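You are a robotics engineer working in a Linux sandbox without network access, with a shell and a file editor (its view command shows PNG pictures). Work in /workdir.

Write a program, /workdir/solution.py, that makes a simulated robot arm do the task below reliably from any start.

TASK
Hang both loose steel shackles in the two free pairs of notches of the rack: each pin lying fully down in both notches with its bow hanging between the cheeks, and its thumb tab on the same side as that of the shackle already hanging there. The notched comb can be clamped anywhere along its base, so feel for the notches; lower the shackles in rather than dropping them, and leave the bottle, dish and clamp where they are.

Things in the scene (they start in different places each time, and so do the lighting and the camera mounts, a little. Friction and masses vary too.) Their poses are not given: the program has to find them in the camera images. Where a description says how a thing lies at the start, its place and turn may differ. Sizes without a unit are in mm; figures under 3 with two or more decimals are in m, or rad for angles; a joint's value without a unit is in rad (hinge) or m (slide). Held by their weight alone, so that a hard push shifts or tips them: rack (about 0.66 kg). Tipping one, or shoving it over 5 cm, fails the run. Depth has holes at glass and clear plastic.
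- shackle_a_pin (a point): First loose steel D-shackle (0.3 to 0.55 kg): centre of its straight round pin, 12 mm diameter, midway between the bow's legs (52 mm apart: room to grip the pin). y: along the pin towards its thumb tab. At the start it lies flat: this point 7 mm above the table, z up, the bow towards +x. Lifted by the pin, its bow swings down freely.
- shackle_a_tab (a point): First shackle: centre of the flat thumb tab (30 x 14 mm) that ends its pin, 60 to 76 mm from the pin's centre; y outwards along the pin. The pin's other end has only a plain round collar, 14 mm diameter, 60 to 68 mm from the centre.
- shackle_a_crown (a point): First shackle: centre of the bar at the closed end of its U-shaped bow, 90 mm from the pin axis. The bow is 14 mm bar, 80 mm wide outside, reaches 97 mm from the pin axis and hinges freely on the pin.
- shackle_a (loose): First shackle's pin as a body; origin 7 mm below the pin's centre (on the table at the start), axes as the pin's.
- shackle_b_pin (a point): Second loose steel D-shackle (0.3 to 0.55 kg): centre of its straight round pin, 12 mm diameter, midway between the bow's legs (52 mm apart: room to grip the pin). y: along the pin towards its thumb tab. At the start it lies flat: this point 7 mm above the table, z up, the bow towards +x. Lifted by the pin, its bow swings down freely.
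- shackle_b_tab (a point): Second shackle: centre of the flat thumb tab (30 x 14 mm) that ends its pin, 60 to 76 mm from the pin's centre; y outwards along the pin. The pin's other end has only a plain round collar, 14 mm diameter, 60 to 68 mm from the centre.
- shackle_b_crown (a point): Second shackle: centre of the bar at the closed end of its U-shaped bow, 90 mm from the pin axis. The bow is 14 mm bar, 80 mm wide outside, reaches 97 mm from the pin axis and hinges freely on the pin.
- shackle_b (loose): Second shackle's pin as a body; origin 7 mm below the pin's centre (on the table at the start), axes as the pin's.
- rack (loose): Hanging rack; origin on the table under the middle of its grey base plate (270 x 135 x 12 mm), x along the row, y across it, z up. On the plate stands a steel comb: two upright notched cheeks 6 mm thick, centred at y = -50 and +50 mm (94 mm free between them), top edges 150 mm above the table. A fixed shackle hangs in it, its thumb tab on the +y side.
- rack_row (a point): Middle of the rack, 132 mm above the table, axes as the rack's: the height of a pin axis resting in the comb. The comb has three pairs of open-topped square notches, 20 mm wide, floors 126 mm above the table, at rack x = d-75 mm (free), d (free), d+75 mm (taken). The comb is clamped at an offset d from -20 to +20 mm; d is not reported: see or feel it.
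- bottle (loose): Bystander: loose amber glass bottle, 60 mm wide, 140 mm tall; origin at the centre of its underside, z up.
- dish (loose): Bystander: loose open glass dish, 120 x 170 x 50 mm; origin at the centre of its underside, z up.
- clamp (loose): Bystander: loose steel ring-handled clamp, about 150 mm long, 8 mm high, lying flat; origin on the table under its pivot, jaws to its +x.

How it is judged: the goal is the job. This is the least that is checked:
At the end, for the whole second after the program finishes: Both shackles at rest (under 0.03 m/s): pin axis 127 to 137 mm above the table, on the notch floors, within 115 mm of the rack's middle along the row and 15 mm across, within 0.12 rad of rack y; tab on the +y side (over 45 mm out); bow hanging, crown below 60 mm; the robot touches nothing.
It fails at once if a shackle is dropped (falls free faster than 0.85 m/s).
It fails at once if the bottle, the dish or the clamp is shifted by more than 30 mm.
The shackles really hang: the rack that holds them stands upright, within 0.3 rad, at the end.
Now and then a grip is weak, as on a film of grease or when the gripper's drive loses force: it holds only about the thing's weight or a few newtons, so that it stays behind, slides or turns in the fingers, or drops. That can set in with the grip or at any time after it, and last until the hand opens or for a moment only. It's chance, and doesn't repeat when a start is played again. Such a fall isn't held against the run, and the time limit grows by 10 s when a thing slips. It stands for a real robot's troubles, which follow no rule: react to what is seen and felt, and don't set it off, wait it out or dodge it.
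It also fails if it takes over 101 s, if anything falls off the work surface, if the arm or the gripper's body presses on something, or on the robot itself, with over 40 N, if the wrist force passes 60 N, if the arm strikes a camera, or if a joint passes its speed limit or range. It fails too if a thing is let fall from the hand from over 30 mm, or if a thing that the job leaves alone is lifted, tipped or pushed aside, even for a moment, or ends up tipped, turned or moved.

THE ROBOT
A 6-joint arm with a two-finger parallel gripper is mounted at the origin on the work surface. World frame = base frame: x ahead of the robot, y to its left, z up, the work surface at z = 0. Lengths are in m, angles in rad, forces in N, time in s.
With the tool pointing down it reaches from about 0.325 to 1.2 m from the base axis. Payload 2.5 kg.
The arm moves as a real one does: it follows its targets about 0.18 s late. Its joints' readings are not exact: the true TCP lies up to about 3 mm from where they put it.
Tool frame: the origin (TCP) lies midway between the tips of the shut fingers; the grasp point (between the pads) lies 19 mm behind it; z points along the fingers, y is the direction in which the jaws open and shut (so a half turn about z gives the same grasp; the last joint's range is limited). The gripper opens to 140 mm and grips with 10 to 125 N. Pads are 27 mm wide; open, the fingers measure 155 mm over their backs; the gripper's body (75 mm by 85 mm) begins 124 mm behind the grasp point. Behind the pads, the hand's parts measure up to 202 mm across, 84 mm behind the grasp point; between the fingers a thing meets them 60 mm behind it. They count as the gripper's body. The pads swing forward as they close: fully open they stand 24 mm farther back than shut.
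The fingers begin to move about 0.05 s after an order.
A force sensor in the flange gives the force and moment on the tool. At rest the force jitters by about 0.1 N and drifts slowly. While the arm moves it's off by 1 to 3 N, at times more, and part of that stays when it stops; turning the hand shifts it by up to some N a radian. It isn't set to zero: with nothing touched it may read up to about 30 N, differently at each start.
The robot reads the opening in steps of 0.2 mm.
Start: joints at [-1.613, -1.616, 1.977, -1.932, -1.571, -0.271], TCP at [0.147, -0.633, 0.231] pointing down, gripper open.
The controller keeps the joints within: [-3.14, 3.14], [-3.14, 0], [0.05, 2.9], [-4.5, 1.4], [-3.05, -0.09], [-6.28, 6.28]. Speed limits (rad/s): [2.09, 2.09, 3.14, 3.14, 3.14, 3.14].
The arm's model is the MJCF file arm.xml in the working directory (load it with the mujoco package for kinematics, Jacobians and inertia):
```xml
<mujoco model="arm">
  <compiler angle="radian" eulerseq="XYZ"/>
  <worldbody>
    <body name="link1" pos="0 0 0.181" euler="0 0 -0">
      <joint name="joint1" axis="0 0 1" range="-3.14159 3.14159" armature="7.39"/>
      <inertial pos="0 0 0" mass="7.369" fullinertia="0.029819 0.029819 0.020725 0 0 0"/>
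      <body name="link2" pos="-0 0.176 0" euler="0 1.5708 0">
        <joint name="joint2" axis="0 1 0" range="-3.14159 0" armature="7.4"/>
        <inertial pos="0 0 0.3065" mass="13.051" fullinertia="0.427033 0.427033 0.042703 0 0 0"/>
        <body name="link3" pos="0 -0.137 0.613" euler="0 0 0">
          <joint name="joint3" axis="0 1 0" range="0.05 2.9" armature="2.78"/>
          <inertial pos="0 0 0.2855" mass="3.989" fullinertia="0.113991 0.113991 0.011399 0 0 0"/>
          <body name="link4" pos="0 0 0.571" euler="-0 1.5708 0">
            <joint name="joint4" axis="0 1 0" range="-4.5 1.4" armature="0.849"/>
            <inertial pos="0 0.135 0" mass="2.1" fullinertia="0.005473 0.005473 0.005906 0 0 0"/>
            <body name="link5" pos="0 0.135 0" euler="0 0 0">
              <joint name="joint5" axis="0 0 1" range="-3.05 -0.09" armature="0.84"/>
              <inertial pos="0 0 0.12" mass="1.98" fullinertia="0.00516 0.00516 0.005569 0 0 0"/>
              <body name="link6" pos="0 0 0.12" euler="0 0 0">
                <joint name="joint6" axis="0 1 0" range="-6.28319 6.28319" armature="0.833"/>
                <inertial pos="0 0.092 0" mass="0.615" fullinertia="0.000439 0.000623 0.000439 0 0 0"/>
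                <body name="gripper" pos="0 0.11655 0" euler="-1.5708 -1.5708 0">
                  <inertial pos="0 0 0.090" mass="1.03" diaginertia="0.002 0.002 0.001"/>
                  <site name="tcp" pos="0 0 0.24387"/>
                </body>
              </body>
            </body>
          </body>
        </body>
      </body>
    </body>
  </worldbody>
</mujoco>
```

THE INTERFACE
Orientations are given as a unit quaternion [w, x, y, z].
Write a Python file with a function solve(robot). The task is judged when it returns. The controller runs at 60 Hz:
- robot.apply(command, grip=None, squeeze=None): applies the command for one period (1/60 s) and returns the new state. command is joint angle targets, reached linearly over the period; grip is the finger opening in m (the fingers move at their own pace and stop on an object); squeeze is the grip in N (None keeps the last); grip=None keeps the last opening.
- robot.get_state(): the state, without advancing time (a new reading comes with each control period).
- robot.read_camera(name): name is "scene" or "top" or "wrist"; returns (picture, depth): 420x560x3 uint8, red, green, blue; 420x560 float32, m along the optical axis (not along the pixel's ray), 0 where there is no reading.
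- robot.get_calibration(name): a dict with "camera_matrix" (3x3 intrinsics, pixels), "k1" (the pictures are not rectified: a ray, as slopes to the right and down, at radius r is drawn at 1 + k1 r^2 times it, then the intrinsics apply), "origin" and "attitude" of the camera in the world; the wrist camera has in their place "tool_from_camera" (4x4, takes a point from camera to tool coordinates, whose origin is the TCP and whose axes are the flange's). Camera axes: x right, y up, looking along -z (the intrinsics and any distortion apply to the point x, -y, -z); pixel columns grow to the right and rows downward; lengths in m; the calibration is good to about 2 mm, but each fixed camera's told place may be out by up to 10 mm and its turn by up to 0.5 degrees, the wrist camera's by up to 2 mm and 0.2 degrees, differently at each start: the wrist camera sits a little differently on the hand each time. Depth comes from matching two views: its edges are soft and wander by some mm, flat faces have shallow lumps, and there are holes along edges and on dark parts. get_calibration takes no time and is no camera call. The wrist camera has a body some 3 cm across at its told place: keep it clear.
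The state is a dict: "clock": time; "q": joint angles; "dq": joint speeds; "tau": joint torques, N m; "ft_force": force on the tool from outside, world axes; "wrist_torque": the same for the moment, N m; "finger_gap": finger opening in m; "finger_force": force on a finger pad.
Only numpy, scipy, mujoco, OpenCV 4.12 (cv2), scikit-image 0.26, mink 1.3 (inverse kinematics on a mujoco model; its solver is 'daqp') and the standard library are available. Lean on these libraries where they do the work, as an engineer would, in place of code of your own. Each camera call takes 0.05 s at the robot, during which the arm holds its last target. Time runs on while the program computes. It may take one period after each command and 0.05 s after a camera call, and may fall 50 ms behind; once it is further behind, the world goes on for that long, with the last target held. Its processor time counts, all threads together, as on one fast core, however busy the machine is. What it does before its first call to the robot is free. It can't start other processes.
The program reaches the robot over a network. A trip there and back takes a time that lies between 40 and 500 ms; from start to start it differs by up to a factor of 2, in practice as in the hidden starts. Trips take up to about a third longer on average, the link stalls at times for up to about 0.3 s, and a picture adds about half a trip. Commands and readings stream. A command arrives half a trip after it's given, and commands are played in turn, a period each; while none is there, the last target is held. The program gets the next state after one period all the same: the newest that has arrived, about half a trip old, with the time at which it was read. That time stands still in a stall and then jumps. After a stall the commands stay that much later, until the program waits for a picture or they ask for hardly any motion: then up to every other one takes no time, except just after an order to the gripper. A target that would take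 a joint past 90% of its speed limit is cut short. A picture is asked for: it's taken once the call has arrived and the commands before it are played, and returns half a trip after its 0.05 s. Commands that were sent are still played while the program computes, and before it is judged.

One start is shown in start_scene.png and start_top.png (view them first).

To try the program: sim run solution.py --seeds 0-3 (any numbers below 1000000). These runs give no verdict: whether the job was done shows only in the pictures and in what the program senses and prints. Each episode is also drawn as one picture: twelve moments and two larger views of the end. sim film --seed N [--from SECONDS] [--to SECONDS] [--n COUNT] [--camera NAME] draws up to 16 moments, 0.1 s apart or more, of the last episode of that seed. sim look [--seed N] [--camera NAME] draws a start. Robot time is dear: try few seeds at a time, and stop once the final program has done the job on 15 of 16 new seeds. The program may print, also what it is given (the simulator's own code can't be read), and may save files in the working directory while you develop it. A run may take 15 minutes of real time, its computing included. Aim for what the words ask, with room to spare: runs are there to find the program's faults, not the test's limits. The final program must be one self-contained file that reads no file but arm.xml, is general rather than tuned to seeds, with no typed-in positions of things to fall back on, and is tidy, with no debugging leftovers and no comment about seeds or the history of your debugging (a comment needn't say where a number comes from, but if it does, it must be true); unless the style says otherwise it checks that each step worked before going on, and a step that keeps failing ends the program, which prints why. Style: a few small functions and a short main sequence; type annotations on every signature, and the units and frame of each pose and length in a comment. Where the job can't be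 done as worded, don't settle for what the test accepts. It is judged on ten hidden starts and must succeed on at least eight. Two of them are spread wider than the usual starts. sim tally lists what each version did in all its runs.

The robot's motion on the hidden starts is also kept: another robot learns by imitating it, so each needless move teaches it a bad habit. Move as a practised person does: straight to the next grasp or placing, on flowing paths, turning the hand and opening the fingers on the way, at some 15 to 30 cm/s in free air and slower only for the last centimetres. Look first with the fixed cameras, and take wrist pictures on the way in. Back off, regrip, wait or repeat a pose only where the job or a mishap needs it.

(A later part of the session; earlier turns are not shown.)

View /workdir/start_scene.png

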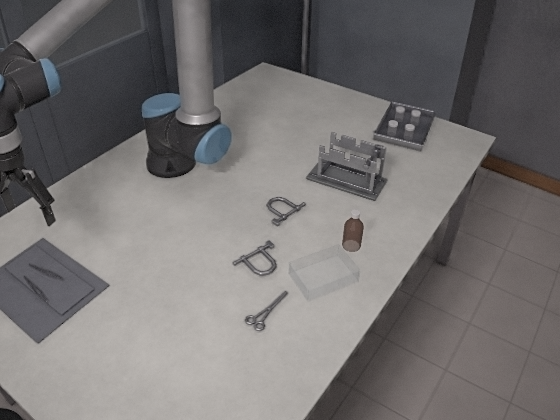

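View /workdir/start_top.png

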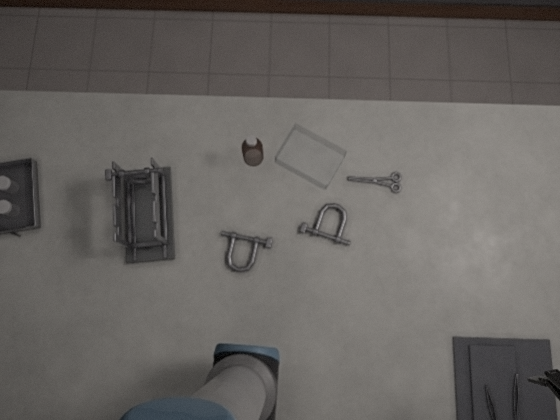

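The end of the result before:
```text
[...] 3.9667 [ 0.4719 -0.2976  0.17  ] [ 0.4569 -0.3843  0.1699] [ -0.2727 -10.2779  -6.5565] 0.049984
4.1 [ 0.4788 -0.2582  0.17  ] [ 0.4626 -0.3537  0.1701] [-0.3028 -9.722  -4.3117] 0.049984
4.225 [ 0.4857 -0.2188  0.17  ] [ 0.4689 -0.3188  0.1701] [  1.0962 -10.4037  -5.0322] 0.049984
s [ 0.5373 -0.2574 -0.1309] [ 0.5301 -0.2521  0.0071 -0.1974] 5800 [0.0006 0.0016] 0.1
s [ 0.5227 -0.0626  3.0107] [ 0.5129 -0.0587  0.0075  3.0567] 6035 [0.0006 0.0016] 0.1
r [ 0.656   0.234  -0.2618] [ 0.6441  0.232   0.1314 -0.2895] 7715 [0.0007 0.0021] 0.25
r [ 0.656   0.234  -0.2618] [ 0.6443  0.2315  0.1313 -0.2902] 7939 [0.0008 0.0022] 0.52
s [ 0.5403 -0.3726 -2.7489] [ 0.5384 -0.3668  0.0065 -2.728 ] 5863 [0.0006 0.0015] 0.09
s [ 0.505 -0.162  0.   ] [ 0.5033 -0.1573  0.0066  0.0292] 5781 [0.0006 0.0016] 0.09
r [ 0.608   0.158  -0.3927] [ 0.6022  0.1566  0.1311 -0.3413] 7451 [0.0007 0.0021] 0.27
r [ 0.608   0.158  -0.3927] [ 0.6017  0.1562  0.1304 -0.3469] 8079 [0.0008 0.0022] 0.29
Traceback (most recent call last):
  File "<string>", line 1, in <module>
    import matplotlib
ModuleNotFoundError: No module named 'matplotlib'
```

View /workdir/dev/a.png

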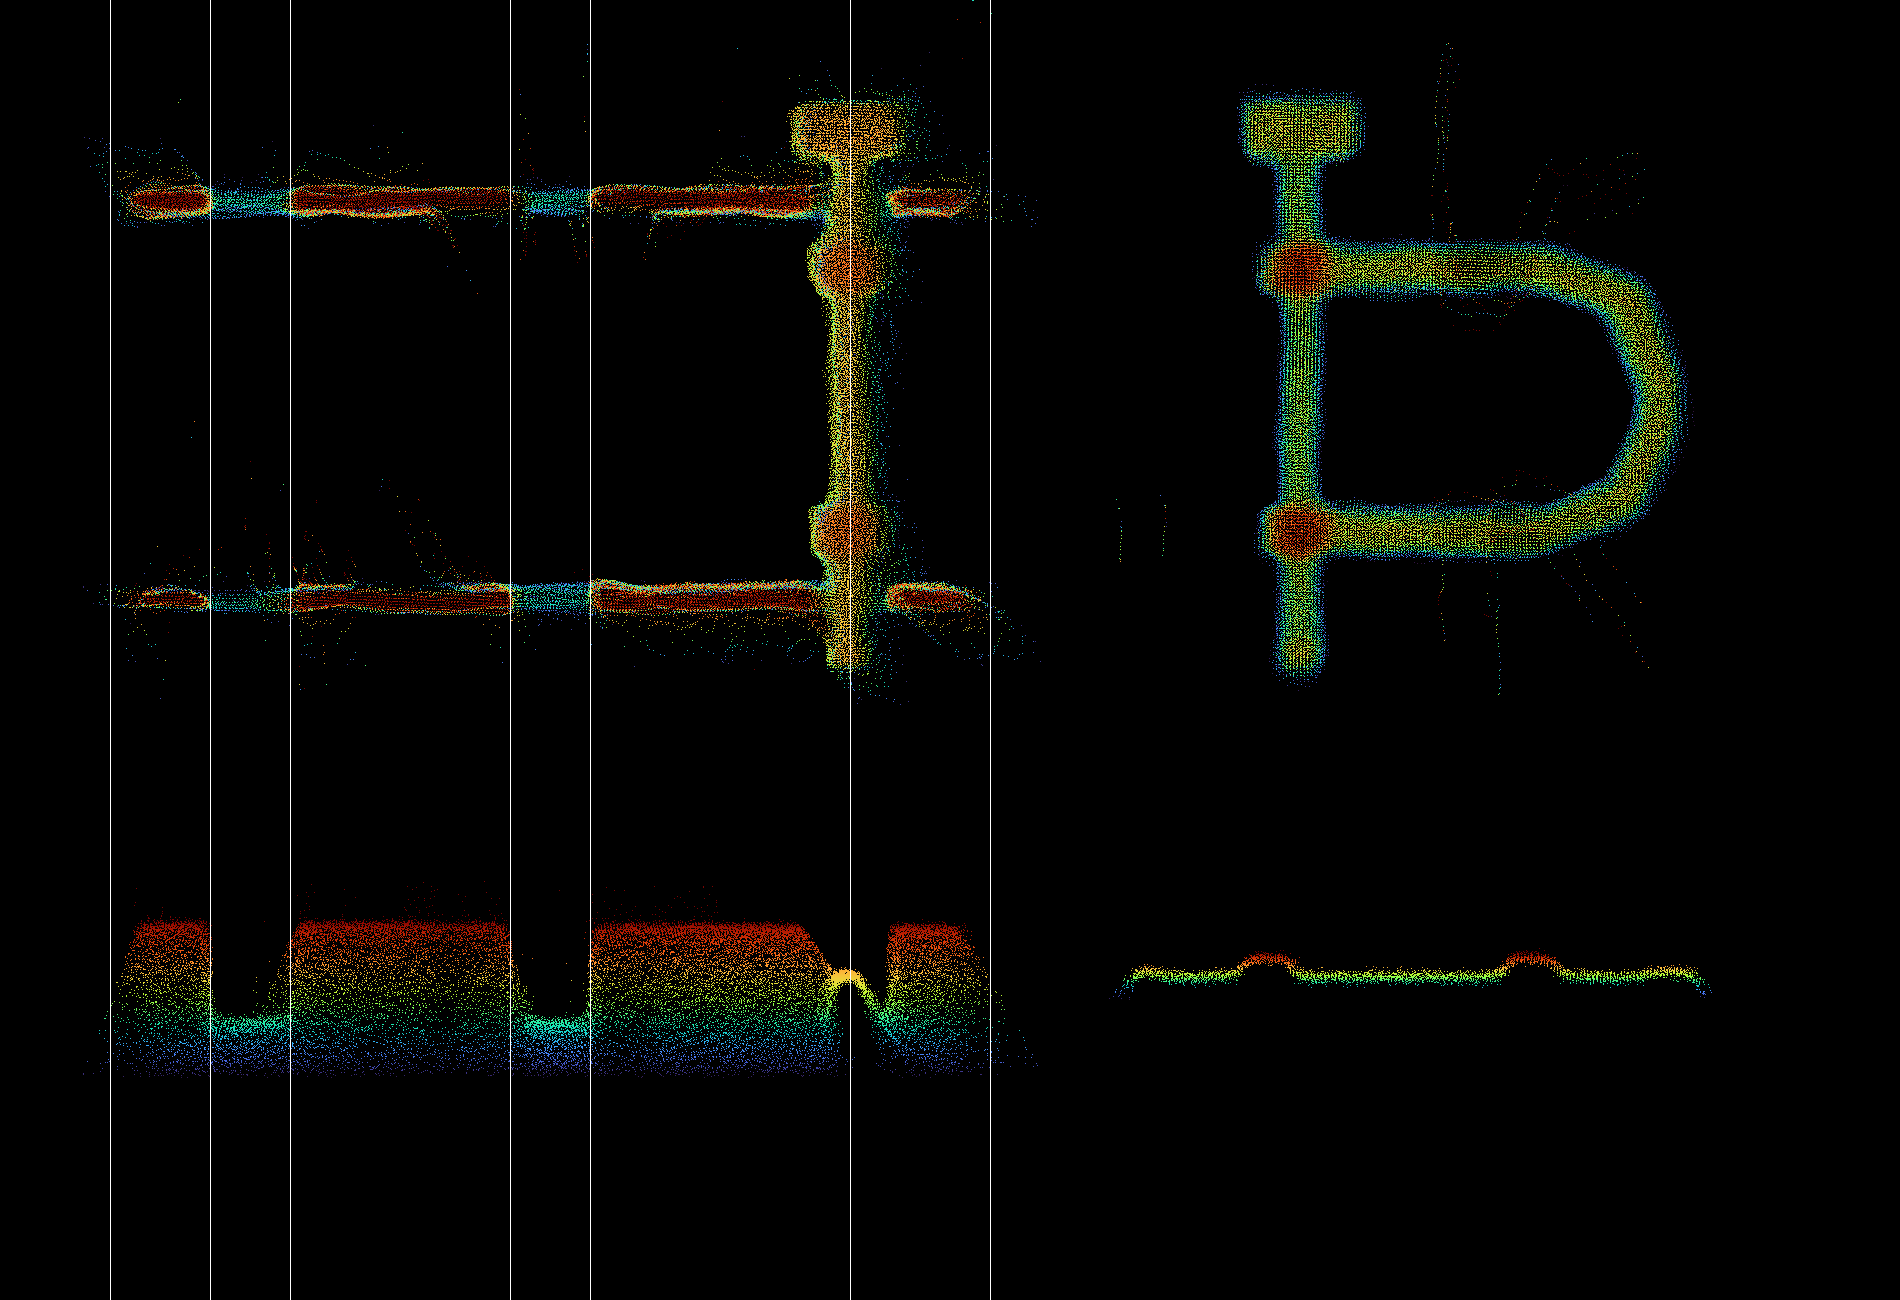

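```bash
cd /workdir; cat > solution.py <<'E'
"""Hang two loose shackles in the free notches of a rack.

Units: m, rad, s, N. Everything is in the world frame unless a comment says otherwise.
A pose is (x, y, z, yaw, tilt, swing): a place, then turns about the frame's own z, x and y.
  shackle frame: origin at the pin's centre, y along the pin to its tab, x to the bow's crown
  comb frame:    origin at the centre of a pin seated in the middle notches, axes as the rack's
  hand frame:    origin at the TCP, x the way the jaws open, y to the wrist camera, z up the fingers
"""
from typing import Any, Callable

import cv2
import mink
import mujoco
import numpy as np
from scipy.optimize import least_squares
from scipy.spatial.transform import Rotation

Array = np.ndarray
Shape = Callable[[Array], Array]  # points (m, the shape's frame) -> signed distance to it (m)
Leg = tuple[Array, float]  # hand pose to go to, speed on the way there (m/s)

DT = 1 / 60  # s, control period
FAST, NEAR, FEEL, CREEP = 0.28, 0.15, 0.025, 0.008  # m/s
TURN_RATE = 1.6  # rad/s
OPENING = 0.040  # m, finger gap for getting round a pin
SQUEEZE = 40.0  # N
BITE = 0.0045  # m, pin axis above the fingertips, hand frame
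LOOK_Z = 0.16  # m, TCP height for the wrist picture of a lying shackle
CLEAR_Z = 0.20  # m, TCP height at which the empty hand clears the rack and the bottle
CARRY_Z = 0.27  # m, TCP height at which a hanging bow clears them
LYING_Z, SEATED_Z = 0.007, 0.132  # m, height of a pin's axis on the table and in the notches
FREE_NOTCHES, TAKEN_NOTCH = (0.0, -0.075), 0.075  # m, x in the comb frame
CELL = 0.004  # m, cell of the search grid
GRID = np.dstack(np.mgrid[0.15:1.05:CELL, -0.7:0.7:CELL])  # m, (x, y) of each cell
HAND_FROM_TOOL = np.array([[0, 1, 0, 0], [1, 0, 0, 0], [0, 0, -1, 0], [0, 0, 0, 1.0]])  # its own inverse


class Mishap(Exception):
    """A step did not work."""


# ---------------------------------------------------------------- geometry

def matrix(pose: Array) -> Array:
    """4x4 transform of a pose."""
    transform = np.eye(4)
    transform[:3, :3] = Rotation.from_euler("ZXY", pose[3:]).as_matrix()
    transform[:3, 3] = pose[:3]
    return transform


def to_local(points: Array, pose: Array) -> Array:
    """World points (m) in the frame of a pose."""
    return (points - pose[:3]) @ matrix(pose)[:3, :3]


def shifted(pose: Array, x: float = 0.0, y: float = 0.0, z: float = 0.0) -> Array:
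    """The pose moved along its own axes (m)."""
    return np.r_[(matrix(pose) @ [x, y, z, 1])[:3], pose[3:]]


def at_height(pose: Array, z: float) -> Array:
    """The pose moved to the height z (m)."""
    return np.r_[pose[:2], z, pose[3:]]


def turned_near(pose: Array, yaw: float, step: float) -> Array:
    """Upright hand pose along the same pin line, turned in whole steps (pi or 2 pi) to be nearest yaw."""
    turn = step * round((yaw - pose[3]) / step)
    return np.r_[pose[:3], pose[3] + turn, pose[4] * np.cos(turn), 0.0]


def box(points: Array, centre: tuple[float, ...], half: tuple[float, ...]) -> Array:
    """Signed distance (m) to a box, given in the points' frame."""
    over = np.abs(points - centre) - half
    return np.linalg.norm(np.maximum(over, 0), axis=-1) + np.minimum(over.max(-1), 0)


def pin_shape(points: Array) -> Array:
    """Pin, tab and the bow's two eyes, shackle frame."""
    radial = np.stack([np.hypot(points[..., 0], points[..., 2]), np.abs(points[..., 1])], -1)
    return np.minimum.reduce([box(radial, (0, 0), (0.006, 0.068)),
                              box(radial, (0, 0.033), (0.010, 0.007)),
                              box(points, (0, 0.068, 0), (0.015, 0.008, 0.007))])


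def shackle_shape(points: Array) -> Array:
    """Pin and bow, shackle frame."""
    x, y, z = np.moveaxis(points, -1, 0)
    off_bow = np.where(x > 0.057, np.hypot(x - 0.057, y) - 0.033, np.hypot(np.abs(y) - 0.033, np.minimum(x, 0)))
    return np.minimum(pin_shape(points), np.hypot(off_bow, z) - 0.007)


def comb_shape(points: Array) -> Array:
    """Notched cheeks and the fixed shackle's pin, comb frame."""
    cheeks = np.minimum.reduce([box(points, (0, y, -0.012), (0.106, 0.003, 0.030)) for y in (-0.05, 0.05)])
    notches = np.minimum.reduce([box(points[..., ::2], (x, 0.024), (0.010, 0.030))
                                 for x in (*FREE_NOTCHES, TAKEN_NOTCH)])
    return np.minimum(np.maximum(cheeks, -notches), pin_shape(points - [TAKEN_NOTCH, 0, 0]))


# ---------------------------------------------------------------- the arm

class Arm:
    """Streams smooth hand paths to the robot and keeps its latest state."""

    def __init__(self, robot: Any) -> None:
        model = mujoco.MjModel.from_xml_path("arm.xml")
        self.commanded, self.measured = mink.Configuration(model), mink.Configuration(model)
        self.task = mink.FrameTask("tcp", "site", position_cost=1.0, orientation_cost=1.0)
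        self.robot = robot
        self.state = robot.get_state()
        self.commanded.update(self.state["q"])
        self.target = self.pose()  # hand pose last commanded

    def pose(self) -> Array:
        """Hand pose according to the latest joint readings."""
        self.measured.update(self.state["q"])
        hand = self.measured.get_transform_frame_to_world("tcp", "site").as_matrix() @ HAND_FROM_TOOL
        return np.r_[hand[:3, 3], Rotation.from_matrix(hand[:3, :3]).as_euler("ZXY")]

    def holds_pin(self) -> bool:
        """Whether the fingers stand a pin's thickness apart."""
        return 0.009 < self.state["finger_gap"] < 0.016

    def pushed_up(self, force: float) -> Callable[[], bool]:
        """A test for whether the upward force on the hand has grown by `force` (N) from now."""
        limit = self.state["ft_force"][2] + force
        return lambda: self.state["ft_force"][2] > limit

    def reachable(self, pose: Array, step: float) -> Array:
        """The nearest turn of a hand pose, in steps of pi or 2 pi, that the last joint has room for."""
        spare = 5.0 - step / 2  # rad the last joint may stand from zero before the choice is biased
        joint = self.commanded.q[5]
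        return turned_near(pose, self.target[3] + joint - np.clip(joint, -spare, spare), step)

    def step(self, pose: Array, grip: float | None = None) -> None:
        """Command a hand pose, and a finger gap (m) if given, for one period."""
        self.task.set_target(mink.SE3.from_matrix(matrix(pose) @ HAND_FROM_TOOL))
        for _ in range(2):
            self.commanded.integrate_inplace(mink.solve_ik(self.commanded, [self.task], DT, "daqp", 1e-6), DT)
        self.state = self.robot.apply(self.commanded.q, grip, None if grip is None else SQUEEZE)
        self.target = pose

    def wait(self, done: Callable[[], bool], limit: float) -> bool:
        """Hold still until done() or for `limit` (s); tell whether it came true."""
        for _ in range(round(limit / DT)):
            if done():
                return True
            self.step(self.target)
        return done()

    def settle(self, within: float) -> None:
        """Let the lagging arm come `within` (m) of its target."""
        self.wait(lambda: np.linalg.norm(self.pose()[:3] - self.target[:3]) < within, 1.0)

    def move(self, legs: list[Leg], grip: float | None = None, carrying: bool = False,
             touched: Callable[[], bool] = lambda: False) -> bool:
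        """Flow through the legs. Tell whether a touch ended the move; brake and raise if the load is lost."""
        path = smooth_path(self.target, legs)
        for i, pose in enumerate(path):
            self.step(pose, grip if i == 0 else None)
            if touched():
                self.step(np.r_[self.pose()[:3], pose[3:]])
                return True
            if carrying and not self.holds_pin():
                for index in i + np.cumsum(np.linspace(1, 0, 16)):
                    self.step(np.array([np.interp(index, np.arange(len(path)), axis) for axis in path.T]))
                raise Mishap("the shackle slipped out of the fingers")
        return False


def smooth_path(start: Array, legs: list[Leg]) -> Array:
    """Hand poses, one per period, along straight legs with rounded corners and eased ends."""
    corners = np.array([start] + [pose for pose, _ in legs])
    steps = np.diff(corners, axis=0)
    durations = np.maximum(np.linalg.norm(steps[:, :3], axis=1) / [speed for _, speed in legs],
                           np.linalg.norm(steps[:, 3:], axis=1) / TURN_RATE)
    arrivals = np.r_[0, np.cumsum(durations + 1e-6)]
    window = np.hanning(29)[1:-1]
    lead = (len(window) - 1) * DT
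    times = np.arange(-lead, arrivals[-1] + lead + DT, DT)
    return np.stack([np.convolve(np.interp(times, arrivals, axis), window / window.sum(), "valid")
                     for axis in corners.T], -1)


# ---------------------------------------------------------------- seeing

class View:
    """One picture of a camera, with its pixels as world points (m; NaN without depth)."""

    def __init__(self, arm: Arm, camera: str) -> None:
        arm.settle(0.003)
        calibration = arm.robot.get_calibration(camera)
        picture, self.depth = arm.robot.read_camera(camera)
        arm.state = arm.robot.get_state()
        self.hand = arm.pose()
        self.grey = cv2.cvtColor(picture, cv2.COLOR_RGB2GRAY)
        self.intrinsics, self.k1 = np.asarray(calibration["camera_matrix"]), calibration["k1"]
        if camera == "wrist":
            mount = matrix(self.hand) @ HAND_FROM_TOOL @ calibration["tool_from_camera"]
            self.origin, axes = mount[:3, 3], mount[:3, :3]
        else:
            self.origin = np.asarray(calibration["origin"])
            axes = Rotation.from_quat(calibration["attitude"], scalar_first=True).as_matrix()
        self.axes = axes * [1, -1, -1]  # columns: right, down, ahead
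        pixels = np.dstack(np.indices(self.depth.shape, np.float32)[::-1]).reshape(-1, 1, 2)
        slopes = cv2.undistortPoints(pixels, self.intrinsics, np.array([self.k1, 0, 0, 0]))
        rays = cv2.convertPointsToHomogeneous(slopes).reshape(*self.depth.shape, 3)
        self.points = rays * np.where(self.depth > 0, self.depth, np.nan)[..., None] @ self.axes.T + self.origin

    def surface(self, low: float, high: float) -> Array:
        """The points between two heights (m), without those smeared across a step in depth."""
        steps = cv2.dilate(self.depth, np.ones((3, 3), np.uint8)) - self.depth
        z = self.points[..., 2]
        return self.points[(z > low) & (z < high) & (steps < 0.008)]

    def table(self) -> Array:
        """The table as this camera sees it: (a, b, c) of the plane z = a x + b y + c (m)."""
        points = self.points[::4, ::4][np.abs(self.points[::4, ::4, 2]) < 0.035]
        design = np.c_[points[:, :2], np.ones(len(points))]
        return least_squares(lambda plane: design @ plane - points[:, 2], np.zeros(3), lambda _: design.copy(),
                             loss="soft_l1", f_scale=0.003).x

    def heights(self) -> Array:
        """Each pixel's height (m) above the table."""
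        a, b, c = self.table()
        return self.points @ [-a, -b, 1] - c

    def steel_map(self) -> Array:
        """For each cell of GRID, how much it stands out from the table in shade and in height."""
        shade = np.abs(self.grey / (cv2.medianBlur(self.grey, 61) + 1.0) - 1)
        evidence = np.clip(shade / 0.25, 0, 1) + np.clip(np.nan_to_num(self.heights()) / 0.012, 0, 1)
        a, b, c = self.table()
        rays = (np.dstack([GRID, GRID @ [a, b] + c + LYING_Z]) - self.origin) @ self.axes
        slopes = np.clip(rays[..., :2] / np.maximum(rays[..., 2:], 0.01), -1, 1)
        slopes *= 1 + self.k1 * (slopes ** 2).sum(-1, keepdims=True)
        pixels = slopes * np.diag(self.intrinsics)[:2] + self.intrinsics[:2, 2]
        return cv2.remap(cv2.GaussianBlur(np.float32(evidence), (0, 0), 0.8), np.float32(pixels), None,
                         cv2.INTER_LINEAR)


def match_outline(image: Array, shape: Shape, middle: float, radius: float, z: float, least: float) -> list[Array]:
    """Level poses at height z (m) where a shape's outline correlates with a GRID image by `least`, best first.

    The outline lies within `radius` (m) of x = `middle` (m, the shape's frame).
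    """
    half = round(radius / CELL)
    patch = np.dstack([*np.mgrid[-half:half + 1, -half:half + 1] * CELL, np.zeros((2 * half + 1,) * 2)])
    size = patch.shape[:2]
    spread = np.sqrt(np.maximum(cv2.blur(image ** 2, size) - cv2.blur(image, size) ** 2, 0.01))
    yaws = np.linspace(-np.pi, np.pi, 48, endpoint=False)
    scores = []
    for yaw in yaws:
        outline = np.clip(0.6 - shape(to_local(patch, np.r_[0, 0, 0, yaw, 0, 0]) + [middle, 0, 0]) / 0.008, 0, 1)
        outline = np.float32((outline - outline.mean()) / outline.std() / outline.size)
        scores.append(cv2.matchTemplate(image, outline, cv2.TM_CCORR) / spread[half:-half, half:-half])
    best, poses = np.max(scores, axis=0), []
    while best.max() > least:
        i, j = np.unravel_index(best.argmax(), best.shape)
        yaw = yaws[np.argmax([score[i, j] for score in scores])]
        poses.append(shifted(np.r_[GRID[i + half, j + half], z, yaw, 0, 0], -middle))
        cv2.circle(best, (int(j), int(i)), round(0.7 * half), 0, cv2.FILLED)
    return poses


def spot_shackles(view: View) -> list[Array]:
    """Rough poses of the shackles lying on the table; the tab may be at either end."""
    return match_outline(view.steel_map(), shackle_shape, 0.035, 0.09, LYING_Z, 0.62)


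def spot_comb(tall: Array) -> Array:
    """Rough pose of the comb among the points (m) that stand about as high as its top."""
    cells = np.round((tall[:, :2] - GRID[0, 0]) / CELL)
    counts = np.histogram2d(*cells.T, bins=[np.arange(n + 1) for n in GRID.shape[:2]])[0]
    poses = match_outline(cv2.GaussianBlur(np.float32(counts > 0), (0, 0), 1), comb_shape, 0.0, 0.13, SEATED_Z, 0.4)
    if not poses:
        raise Mishap("the rack is not to be seen")
    return poses[0]


def fit(points: Array, shape: Shape, guess: Array, free: list[int]) -> Array:
    """The pose, with its entries `free` adjusted, that best puts the shape's surface on the points (m)."""
    if len(points) < 100:
        raise Mishap("the wrist camera sees nothing at the expected place")
    points, pose = points[::1 + len(points) // 1000], guess.copy()

    def misses(values: Array) -> Array:
        pose[free] = guess[free] + values
        return shape(to_local(points, pose))

    values = np.zeros(len(free))
    for scale in (0.006, 0.0015):  # m, miss beyond which a point counts less
        values = least_squares(misses, values, loss="cauchy", f_scale=scale, ftol=1e-3, max_nfev=25,
                               x_scale=np.repeat([0.01, 0.15], 3)[free]).x
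    misses(values)
    return pose


def measure_shackle(view: View, rough: Array) -> Array:
    """Exact pose of a shackle lying near `rough`, whichever face is up."""
    points = view.surface(0.007, 0.03)
    points = points[shackle_shape(to_local(points, rough)) < 0.025]
    pose = fit(points, shackle_shape, rough, [0, 1, 2, 3])
    faces = [pose, fit(points, shackle_shape, pose + [0, 0, 0, 0, np.pi, 0], [0, 1, 2, 3])]
    shares = [np.mean(np.abs(shackle_shape(to_local(points, face))) < 0.003) for face in faces]
    if max(shares) < 0.7:
        raise Mishap("what lies there does not look like a shackle")
    return pose + [0, 0, 0, np.pi * np.argmax(shares), 0, 0]


def measure_comb(view: View, rough: Array) -> tuple[Array, list[float]]:
    """Exact pose of the comb, and which of FREE_NOTCHES hold no pin yet."""
    points = view.surface(SEATED_Z - 0.02, SEATED_Z + 0.028)
    points = points[comb_shape(to_local(points, rough)) < 0.05]
    comb = fit(points, comb_shape, rough, [0, 1, 2, 3])
    local = to_local(points, comb)
    free = [x for x in FREE_NOTCHES if np.sum(box(local, (x, 0, 0.004), (0.01, 0.04, 0.008)) < 0) < 100]
    return comb, free


def measure_grip(view: View, held: Array) -> Array:
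    """Pose of the carried shackle in the hand frame, starting from the expected one, `held`."""
    points = to_local(view.surface(view.hand[2] - 0.04, view.hand[2] + 0.05), view.hand)
    points = points[box(points, (0, 0.06, 0), (0.018, 0.042, 0.05)) < 0]
    return fit(points, pin_shape, held, [0, 1, 2, 4])


# ---------------------------------------------------------------- the steps

def pick(arm: Arm, rough: Array) -> Array:
    """Go to a lying shackle and grip its pin. Return the shackle's pose in the hand frame."""
    legs = [(arm.reachable(at_height(rough, LOOK_Z), np.pi), FAST)]
    if arm.target[2] < LOOK_Z:
        legs.insert(0, (at_height(arm.target, CLEAR_Z), NEAR))
    arm.move(legs, grip=OPENING)
    shackle = measure_shackle(View(arm, "wrist"), rough)
    grasp = shifted(arm.reachable(shackle, np.pi), z=-BITE)
    if arm.move([(shifted(grasp, z=0.05), FAST), (shifted(grasp, z=0.015), NEAR), (grasp, 0.05)],
                touched=arm.pushed_up(12)):
        raise Mishap("the fingers met something on the way down")
    arm.settle(0.004)
    arm.step(grasp, grip=0.0)
    arm.wait(lambda: arm.state["finger_gap"] < 0.016 and arm.state["finger_force"] > SQUEEZE / 2, 1.5)
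    if not arm.holds_pin():
        raise Mishap("the fingers did not close on the pin")
    return np.r_[0, 0, BITE, shackle[3] - grasp[3], 0, 0]


def hand_for(arm: Arm, shackle: Array, held: Array) -> Array:
    """The hand pose that brings a shackle held at `held` (hand frame) to the pose `shackle`."""
    hand = matrix(shackle) @ np.linalg.inv(matrix(held))
    return arm.reachable(np.r_[hand[:3, 3], Rotation.from_matrix(hand[:3, :3]).as_euler("ZXY")], 2 * np.pi)


def carry(arm: Arm, goal: Array, tall: Array) -> None:
    """Lift the shackle and bring the hand over the pose `goal`, at full height before any tall point (m)."""
    lifted, over = at_height(arm.target, 0.11), at_height(goal, CARRY_Z)
    room = np.linalg.norm(tall[:, :2] - lifted[:2], axis=1).min() - 0.10
    share = np.clip(room / np.linalg.norm(over[:2] - lifted[:2]), 0, 0.5)
    arm.move([(lifted, NEAR), (at_height(lifted + share * (over - lifted), CARRY_Z), FAST), (over, FAST)],
             carrying=True)


def seat(arm: Arm, goal: Array) -> None:
    """Lower the pin until the notch floors bear it at the hand pose `goal`, feeling along the row if it misses."""
    for offset in (0.0, 0.005, -0.005, 0.010, -0.010):
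        spot = shifted(goal, x=offset)
        mouth = at_height(spot, spot[2] + 0.034)
        legs = [(at_height(spot, spot[2] + 0.11), NEAR)] if offset == 0 else [(at_height(arm.target, mouth[2]), NEAR)]
        if not arm.move(legs + [(mouth, NEAR), (at_height(spot, spot[2] + 0.003), FEEL),
                                (at_height(spot, spot[2] - 0.004), CREEP)], carrying=True, touched=arm.pushed_up(6)):
            arm.settle(0.001)
        if arm.pose()[2] < goal[2] + 0.005:
            return
    raise Mishap("the pin does not go down into the notches")


def release(arm: Arm) -> None:
    """Open the fingers until they are clear of the pin."""
    arm.step(arm.target, grip=OPENING)
    if not arm.wait(lambda: arm.state["finger_gap"] > 0.02, 2.0):
        raise Mishap("the fingers do not open")


def solve(robot: Any) -> None:
    """Hang both shackles."""
    cv2.setNumThreads(1)
    arm = Arm(robot)
    top = View(arm, "top")
    tall = top.points[np.abs(top.heights() - 0.14) < 0.03]
    comb, free = spot_comb(tall), list(FREE_NOTCHES)
    for rough in sorted(spot_shackles(top)[:2], key=lambda pose: np.linalg.norm(pose[:2] - arm.target[:2])):
        held = pick(arm, rough)
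        carry(arm, hand_for(arm, shifted(comb, free[0]), held), tall)
        view = View(arm, "wrist")
        comb, free = measure_comb(view, comb)
        held = measure_grip(view, held)
        seat(arm, hand_for(arm, shifted(comb, free.pop(0)), held))
        release(arm)
    arm.move([(at_height(arm.target, CLEAR_Z), NEAR)])
    measure_comb(View(arm, "wrist"), comb)
E
cat > dev/wrap.py <<'E'

# ---- development wrapper
import pickle as _pk, time as _t, traceback as _tb
np.set_printoptions(precision=4,suppress=True,linewidth=200)
_R=None
def _trace(n):
    f=globals().get(n)
    if f is None: return
    def g(*a,**k):
        t=_t.process_time()
        try: r=f(*a,**k)
        except Mishap as e: print(f'{_R.S[-1][0]["clock"]:.2f} {n} MISHAP {e}');raise
        x=''
        if n=='seat': x=f'dz={(a[0].pose()[2]-a[1][2])*1e3:.1f}mm'
        if n=='pick': x=f'{a[0].pose()} gap {a[0].state["finger_gap"]:.4f}'
        print(f'{_R.S[-1][0]["clock"]:.2f} {n} cpu {_t.process_time()-t:.2f}',str(r).replace('array',''),x);return r
    globals()[n]=g
for _n in 'spot_shackles spot_comb measure_shackle measure_comb measure_grip pick carry seat find_stray vacant_notches'.split(): _trace(_n)
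class _Rec:
    def __init__(s,r): s.r=r;s.S=[(r.get_state(),None,None)];s.P=[]
    def get_state(s): return s.r.get_state()
    def get_calibration(s,n): return s.r.get_calibration(n)
    def apply(s,q,g=None,sq=None):
        g=_inject(s,g)
        st=s.r.apply(q,g,sq);s.S.append((st,np.array(q),g));return st
    def read_camera(s,n):
        p=s.r.read_camera(n);s.P.append((n,s.r.get_calibration(n),p,s.r.get_state()));return p
def _inject(s,g): return g
_solve=solve
def solve(robot):
    global _R
    _R=_Rec(robot);_R.id=int(robot.get_calibration('top')['origin'][0]*1e6)
    try: _solve(_R)
    except Exception: print(_tb.format_exc())
    n='dev/r_%d.pkl'%_R.id;print(n);_pk.dump((_R.S,_R.P),open(n,'wb'))
E
cat > dev/run.sh <<'E'
cat solution.py dev/wrap.py $2 > dev/t.py; sim run dev/t.py --seeds $1
E
sh dev/run.sh 0-1
```

```text
seed 0: ran (6.19 s, 0.33 s of it while the program computed)
  peaks (forces smoothed over 0.04 s; joint_speed as a share of its limit): {'wrist_N': 7.85, 'joint_speed': 0.22}
  printed:
    0.00 spot_comb cpu 0.18 [ 0.61    0.156   0.132  -0.3927  0.      0.    ] 
    0.00 spot_shackles cpu 0.08 [([ 0.507, -0.16 ,  0.007,  0.   ,  0.   ,  0.   ]), ([ 0.5423, -0.3706,  0.007 , -2.7489,  0.    ,  0.    ])] 
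    2.84 measure_shackle cpu 0.03 [ 0.5388 -0.3667  0.0063 -2.7277  0.      0.    ] 
    4.79 pick MISHAP the fingers did not close on the pin
    Traceback (most recent call last):
      File "/workdir/dev/t.py", line 435, in solve
        try: _solve(_R)
             ~~~~~~^^^^
      File "/workdir/dev/t.py", line 394, in solve
        held = pick(arm, rough)
      File "/workdir/dev/t.py", line 413, in g
        try: r=f(*a,**k)
               ~^^^^^^^^
      File "/workdir/dev/t.py", line 346, in pick
        raise Mishap("the fingers did not close on the pin")
    program.Mishap: the fingers did not close on the pin
    
    dev/r_342622.pkl
seed 1: ran (6.38 s, 0.35 s of it while the program computed)
  peaks (forces smoothed over 0.04 s; joint_speed as a share of its limit): {'wrist_N': 6.82, 'joint_speed': 0.22}
  printed:
    0.00 spot_comb cpu 0.18 [0.626  0.304  0.132  0.2618 0.     0.    ] 
    0.00 spot_shackles cpu 0.09 [([ 0.451, -0.404,  0.007,  0.   ,  0.   ,  0.   ]), ([ 0.5047, -0.1006,  0.007 ,  3.0107,  0.    ,  0.    ])] 
    2.58 measure_shackle cpu 0.03 [ 0.4562 -0.4141  0.0055  0.0177  0.      0.    ] 
    4.65 pick cpu 0.38 [0.     0.     0.0045 3.1416 0.     0.    ] [ 0.4562 -0.4141  0.0011 -3.1239 -0.     -0.0001] gap 0.0099
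    4.93 carry MISHAP the shackle slipped out of the fingers
    Traceback (most recent call last):
      File "/workdir/dev/t.py", line 435, in solve
        try: _solve(_R)
             ~~~~~~^^^^
      File "/workdir/dev/t.py", line 395, in solve
        carry(arm, hand_for(arm, shifted(comb, free[0]), held), tall)
        ~~~~~^^^^^^^^^^^^^^^^^^^^^^^^^^^^^^^^^^^^^^^^^^^^^^^^^^^^^^^^
      File "/workdir/dev/t.py", line 413, in g
        try: r=f(*a,**k)
               ~^^^^^^^^
      File "/workdir/dev/t.py", line 361, in carry
        arm.move([(lifted, NEAR), (at_height(lifted + share * (over - lifted), CARRY_Z), FAST), (over, FAST)],
        ~~~~~~~~^^^^^^^^^^^^^^^^^^^^^^^^^^^^^^^^^^^^^^^^^^^^^^^^^^^^^^^^^^^^^^^^^^^^^^^^^^^^^^^^^^^^^^^^^^^^^^
      File "/workdir/dev/t.py", line 169, in move
        raise Mishap("the shackle slipped out of the fingers")
    program.Mishap: the shackle slipped out of the fingers
    
    dev/r_337035.pkl
seed 0 drawn, picture: /workdir/pics/film_15_0.png
seed 1 drawn, picture: /workdir/pics/film_15_1.png
2 run
```

```bash
cd /workdir; cat > dev/log.py <<'E'
import sys,pickle,numpy as np,mujoco
np.set_printoptions(precision=1,suppress=True,linewidth=200)
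m=mujoco.MjModel.from_xml_path('arm.xml');d=mujoco.MjData(m)
def fk(q): d.qpos[:]=q;mujoco.mj_kinematics(m,d);return d.site_xpos[0]*1e3
S,P=pickle.load(open(f'dev/r_{sys.argv[1]}.pkl','rb'))
for s,q,g in [x for x in S[1:] if float(sys.argv[2])<x[0]['clock']<float(sys.argv[3])][::int(sys.argv[4])]:
    print(f"{s['clock']:.2f} cz {fk(q)[2]:.1f}",fk(s['q']),s['ft_force'],s['wrist_torque']*10,f"{s['finger_gap']*1e3:.1f} {s['finger_force']:.1f}",'' if g is None else g)
E
python dev/log.py 342622 4.2 6 1;python dev/log.py 337035 4.4 6 2
```

```text
4.21 cz 4.6 [ 538.9 -366.8   26. ] [  4.5   9.  -15.5] [3.1 0.3 0.8] 40.0 0.0 
4.24 cz 4.1 [ 538.8 -366.8   22.4] [  3.9   8.8 -15.1] [3.1 0.3 0.8] 40.0 0.0 
4.26 cz 3.6 [ 538.8 -366.7   20.7] [  4.3   8.5 -15.2] [3.  0.2 0.9] 40.0 0.0 
4.28 cz 3.2 [ 538.8 -366.7   19.1] [  4.1   9.1 -15.2] [3.  0.4 0.8] 40.0 0.0 
4.29 cz 2.9 [ 538.8 -366.7   17.7] [  3.3   9.6 -16. ] [3.1 0.4 0.9] 40.0 0.0 
4.31 cz 2.6 [ 538.8 -366.7   16.3] [  3.9   9.5 -16.6] [3.  0.4 0.8] 40.0 0.0 
4.32 cz 2.4 [ 538.8 -366.7   15.7] [  3.8   9.6 -16. ] [2.9 0.4 0.8] 40.0 0.0 
4.33 cz 2.2 [ 538.8 -366.7   15. ] [  3.1   9.4 -16.1] [3.1 0.4 0.9] 40.0 0.0 
4.34 cz 2.1 [ 538.7 -366.7   13.8] [  3.2   9.  -16.4] [2.9 0.5 0.9] 40.0 0.0 
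4.38 cz 2.0 [ 538.7 -366.7   11.6] [  3.1  10.  -15.7] [3.  0.4 0.8] 40.0 0.0 
4.38 cz 1.9 [ 538.8 -366.7   11.1] [  2.8   9.7 -16. ] [3.1 0.4 0.9] 40.0 0.0 
4.40 cz 1.9 [ 538.8 -366.7   10.2] [  2.8   9.7 -15.5] [3.  0.3 0.9] 40.0 0.0 
4.42 cz 1.8 [ 538.8 -366.7    8.9] [  3.1   9.5 -15.9] [3.1 0.3 0.9] 40.0 0.0 
4.43 cz 1.8 [ 538.8 -366.7    8.5] [  3.2   9.7 -15.7] [2.9 0.3 0.9] 40.0 0.0 
4.45 cz 1.8 [ 538.8 -366.7    7.7] [  4.    9.9 -16.1] [3.1 0.3 0.8] 40.0 0.0 
4.47 cz 1.8 [ 538.7 -366.7    7. ] [  3.6   9.9 -16.4] [3.  0.3 0.8] 40.0 0.0 
4.49 cz 1.8 [ 538.7 -366.6    6. ] [  3.6   9.9 -16. ] [3.  0.2 1. ] 40.0 0.0 
4.50 cz 1.8 [ 538.7 -366.7    5.7] [  4.    9.4 -15.7] [2.9 0.3 1. ] 40.0 0.0 
4.52 cz 1.8 [ 538.7 -366.6    5.2] [  3.7   9.4 -16. ] [3.  0.2 0.9] 40.0 0.0 0.0
4.54 cz 1.8 [ 538.8 -366.6    4.5] [  3.8   9.7 -15.6] [2.8 0.3 0.8] 40.0 0.0 
4.56 cz 1.8 [ 538.8 -366.7    4.1] [  4.2  10.1 -15.8] [3.  0.3 0.8] 40.0 0.0 
4.58 cz 1.8 [ 538.8 -366.6    3.7] [  3.7   9.5 -15.8] [2.9 0.2 1. ] 40.0 0.0 
4.59 cz 1.8 [ 538.8 -366.7    3.4] [  4.1   9.5 -15.9] [2.9 0.4 0.9] 40.0 0.0 
4.60 cz 1.8 [ 538.7 -366.7    3.2] [  4.    9.7 -15.5] [3.1 0.2 0.8] 40.0 0.0 
4.62 cz 1.8 [ 538.7 -366.7    3. ] [  3.4   9.  -15.7] [3.  0.4 0.9] 40.0 0.0 
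4.62 cz 1.8 [ 538.7 -366.7    2.9] [  3.6   9.1 -15.5] [3.  0.3 0.7] 40.0 0.0 
4.64 cz 1.8 [ 538.7 -366.7    2.7] [  4.    9.2 -15.4] [3.1 0.4 0.8] 40.0 0.0 
4.67 cz 1.8 [ 538.8 -366.7    2.5] [  3.6   8.8 -15.9] [3.  0.3 0.9] 37.7 0.0 
4.69 cz 1.8 [ 538.8 -366.7    2.3] [  3.3   9.2 -15.3] [3.  0.3 1. ] 32.0 0.0 
4.71 cz 1.8 [ 538.8 -366.7    2.2] [  3.5   9.2 -15.2] [3.1 0.3 0.8] 28.0 0.0 
4.72 cz 1.8 [ 538.8 -366.7    2.2] [  3.5   9.5 -15.4] [3.  0.2 0.9] 26.0 0.0 
4.73 cz 1.8 [ 538.8 -366.7    2.1] [  3.8   9.1 -15.3] [2.9 0.3 1. ] 21.8 0.0 
4.76 cz 1.8 [ 538.8 -366.7    2.1] [  3.5   9.3 -15.5] [3.  0.4 0.8] 15.5 0.0 
4.78 cz 1.8 [ 538.8 -366.7    2. ] [ -6.5   4.9 -11.5] [-10.8  33.5   0.2] 11.4 5.1 
4.79 cz 1.8 [ 538.8 -366.8    2. ] [ 2.9 13.5 -3.6] [17.4  6.3 -0.1] 8.6 42.1 
4.42 cz 1.0 [ 456.2 -414.     2.5] [ 0.9 -9.2 -3.7] [ 0.1 -0.2  0.5] 40.0 0.0 
4.45 cz 1.0 [ 456.2 -414.     2. ] [ 0.3 -9.2 -4. ] [ 0.2 -0.1  0.4] 40.0 0.0 
4.48 cz 1.0 [ 456.2 -414.     1.7] [ 0.5 -9.1 -3.9] [ 0.3 -0.1  0.5] 40.0 0.0 
4.52 cz 1.0 [ 456.2 -414.1    1.5] [ 1.  -9.2 -4. ] [ 0.1 -0.3  0.4] 40.0 0.0 
4.55 cz 1.0 [ 456.2 -414.1    1.3] [ 0.8 -9.1 -4. ] [ 0.1 -0.2  0.4] 34.1 0.0 
4.58 cz 1.0 [ 456.2 -414.1    1.2] [ 1.2 -9.2 -3.9] [ 0.1 -0.1  0.5] 28.0 0.0 
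4.61 cz 1.0 [ 456.2 -414.1    1.1] [ 0.7 -9.1 -4.2] [ 0.1 -0.1  0.5] 19.7 0.0 
4.65 cz 1.0 [ 456.2 -414.1    1.1] [13.8 -5.5  6.5] [ 12.  -34.1   1.1] 9.9 24.9 
4.68 cz 1.0 [ 456.4 -414.3    1.3] [ 0.7 -7.8 -0.1] [3.5 1.2 0.5] 8.6 41.5 
4.72 cz 1.0 [ 456.4 -414.3    1.2] [ 0.3 -8.   0.5] [3.2 0.4 0.6] 8.6 41.5 
4.75 cz 1.1 [ 456.4 -414.3    1.2] [ 0.4 -7.6  1. ] [3.9 1.1 0.5] 8.6 41.5 
4.76 cz 1.3 [ 456.4 -414.3    1.2] [ 0.6 -8.1  0.9] [4.  1.2 0.5] 8.6 41.5 
4.78 cz 1.5 [ 456.4 -414.3    1.2] [ 0.3 -7.6  0.7] [4.1 1.3 0.6] 8.6 41.5 
4.84 cz 1.8 [ 456.4 -414.3    1.2] [ 0.2 -8.   0.9] [4.3 1.4 0.5] 8.6 41.6 
4.88 cz 2.0 [ 456.4 -414.3    1.2] [-0.  -7.8  0.8] [4.4 1.5 0.6] 8.6 41.6 
4.92 cz 2.0 [ 456.4 -414.3    1.2] [ 0.4 -7.8  0.7] [4.2 1.4 0.5] 8.6 41.6
```

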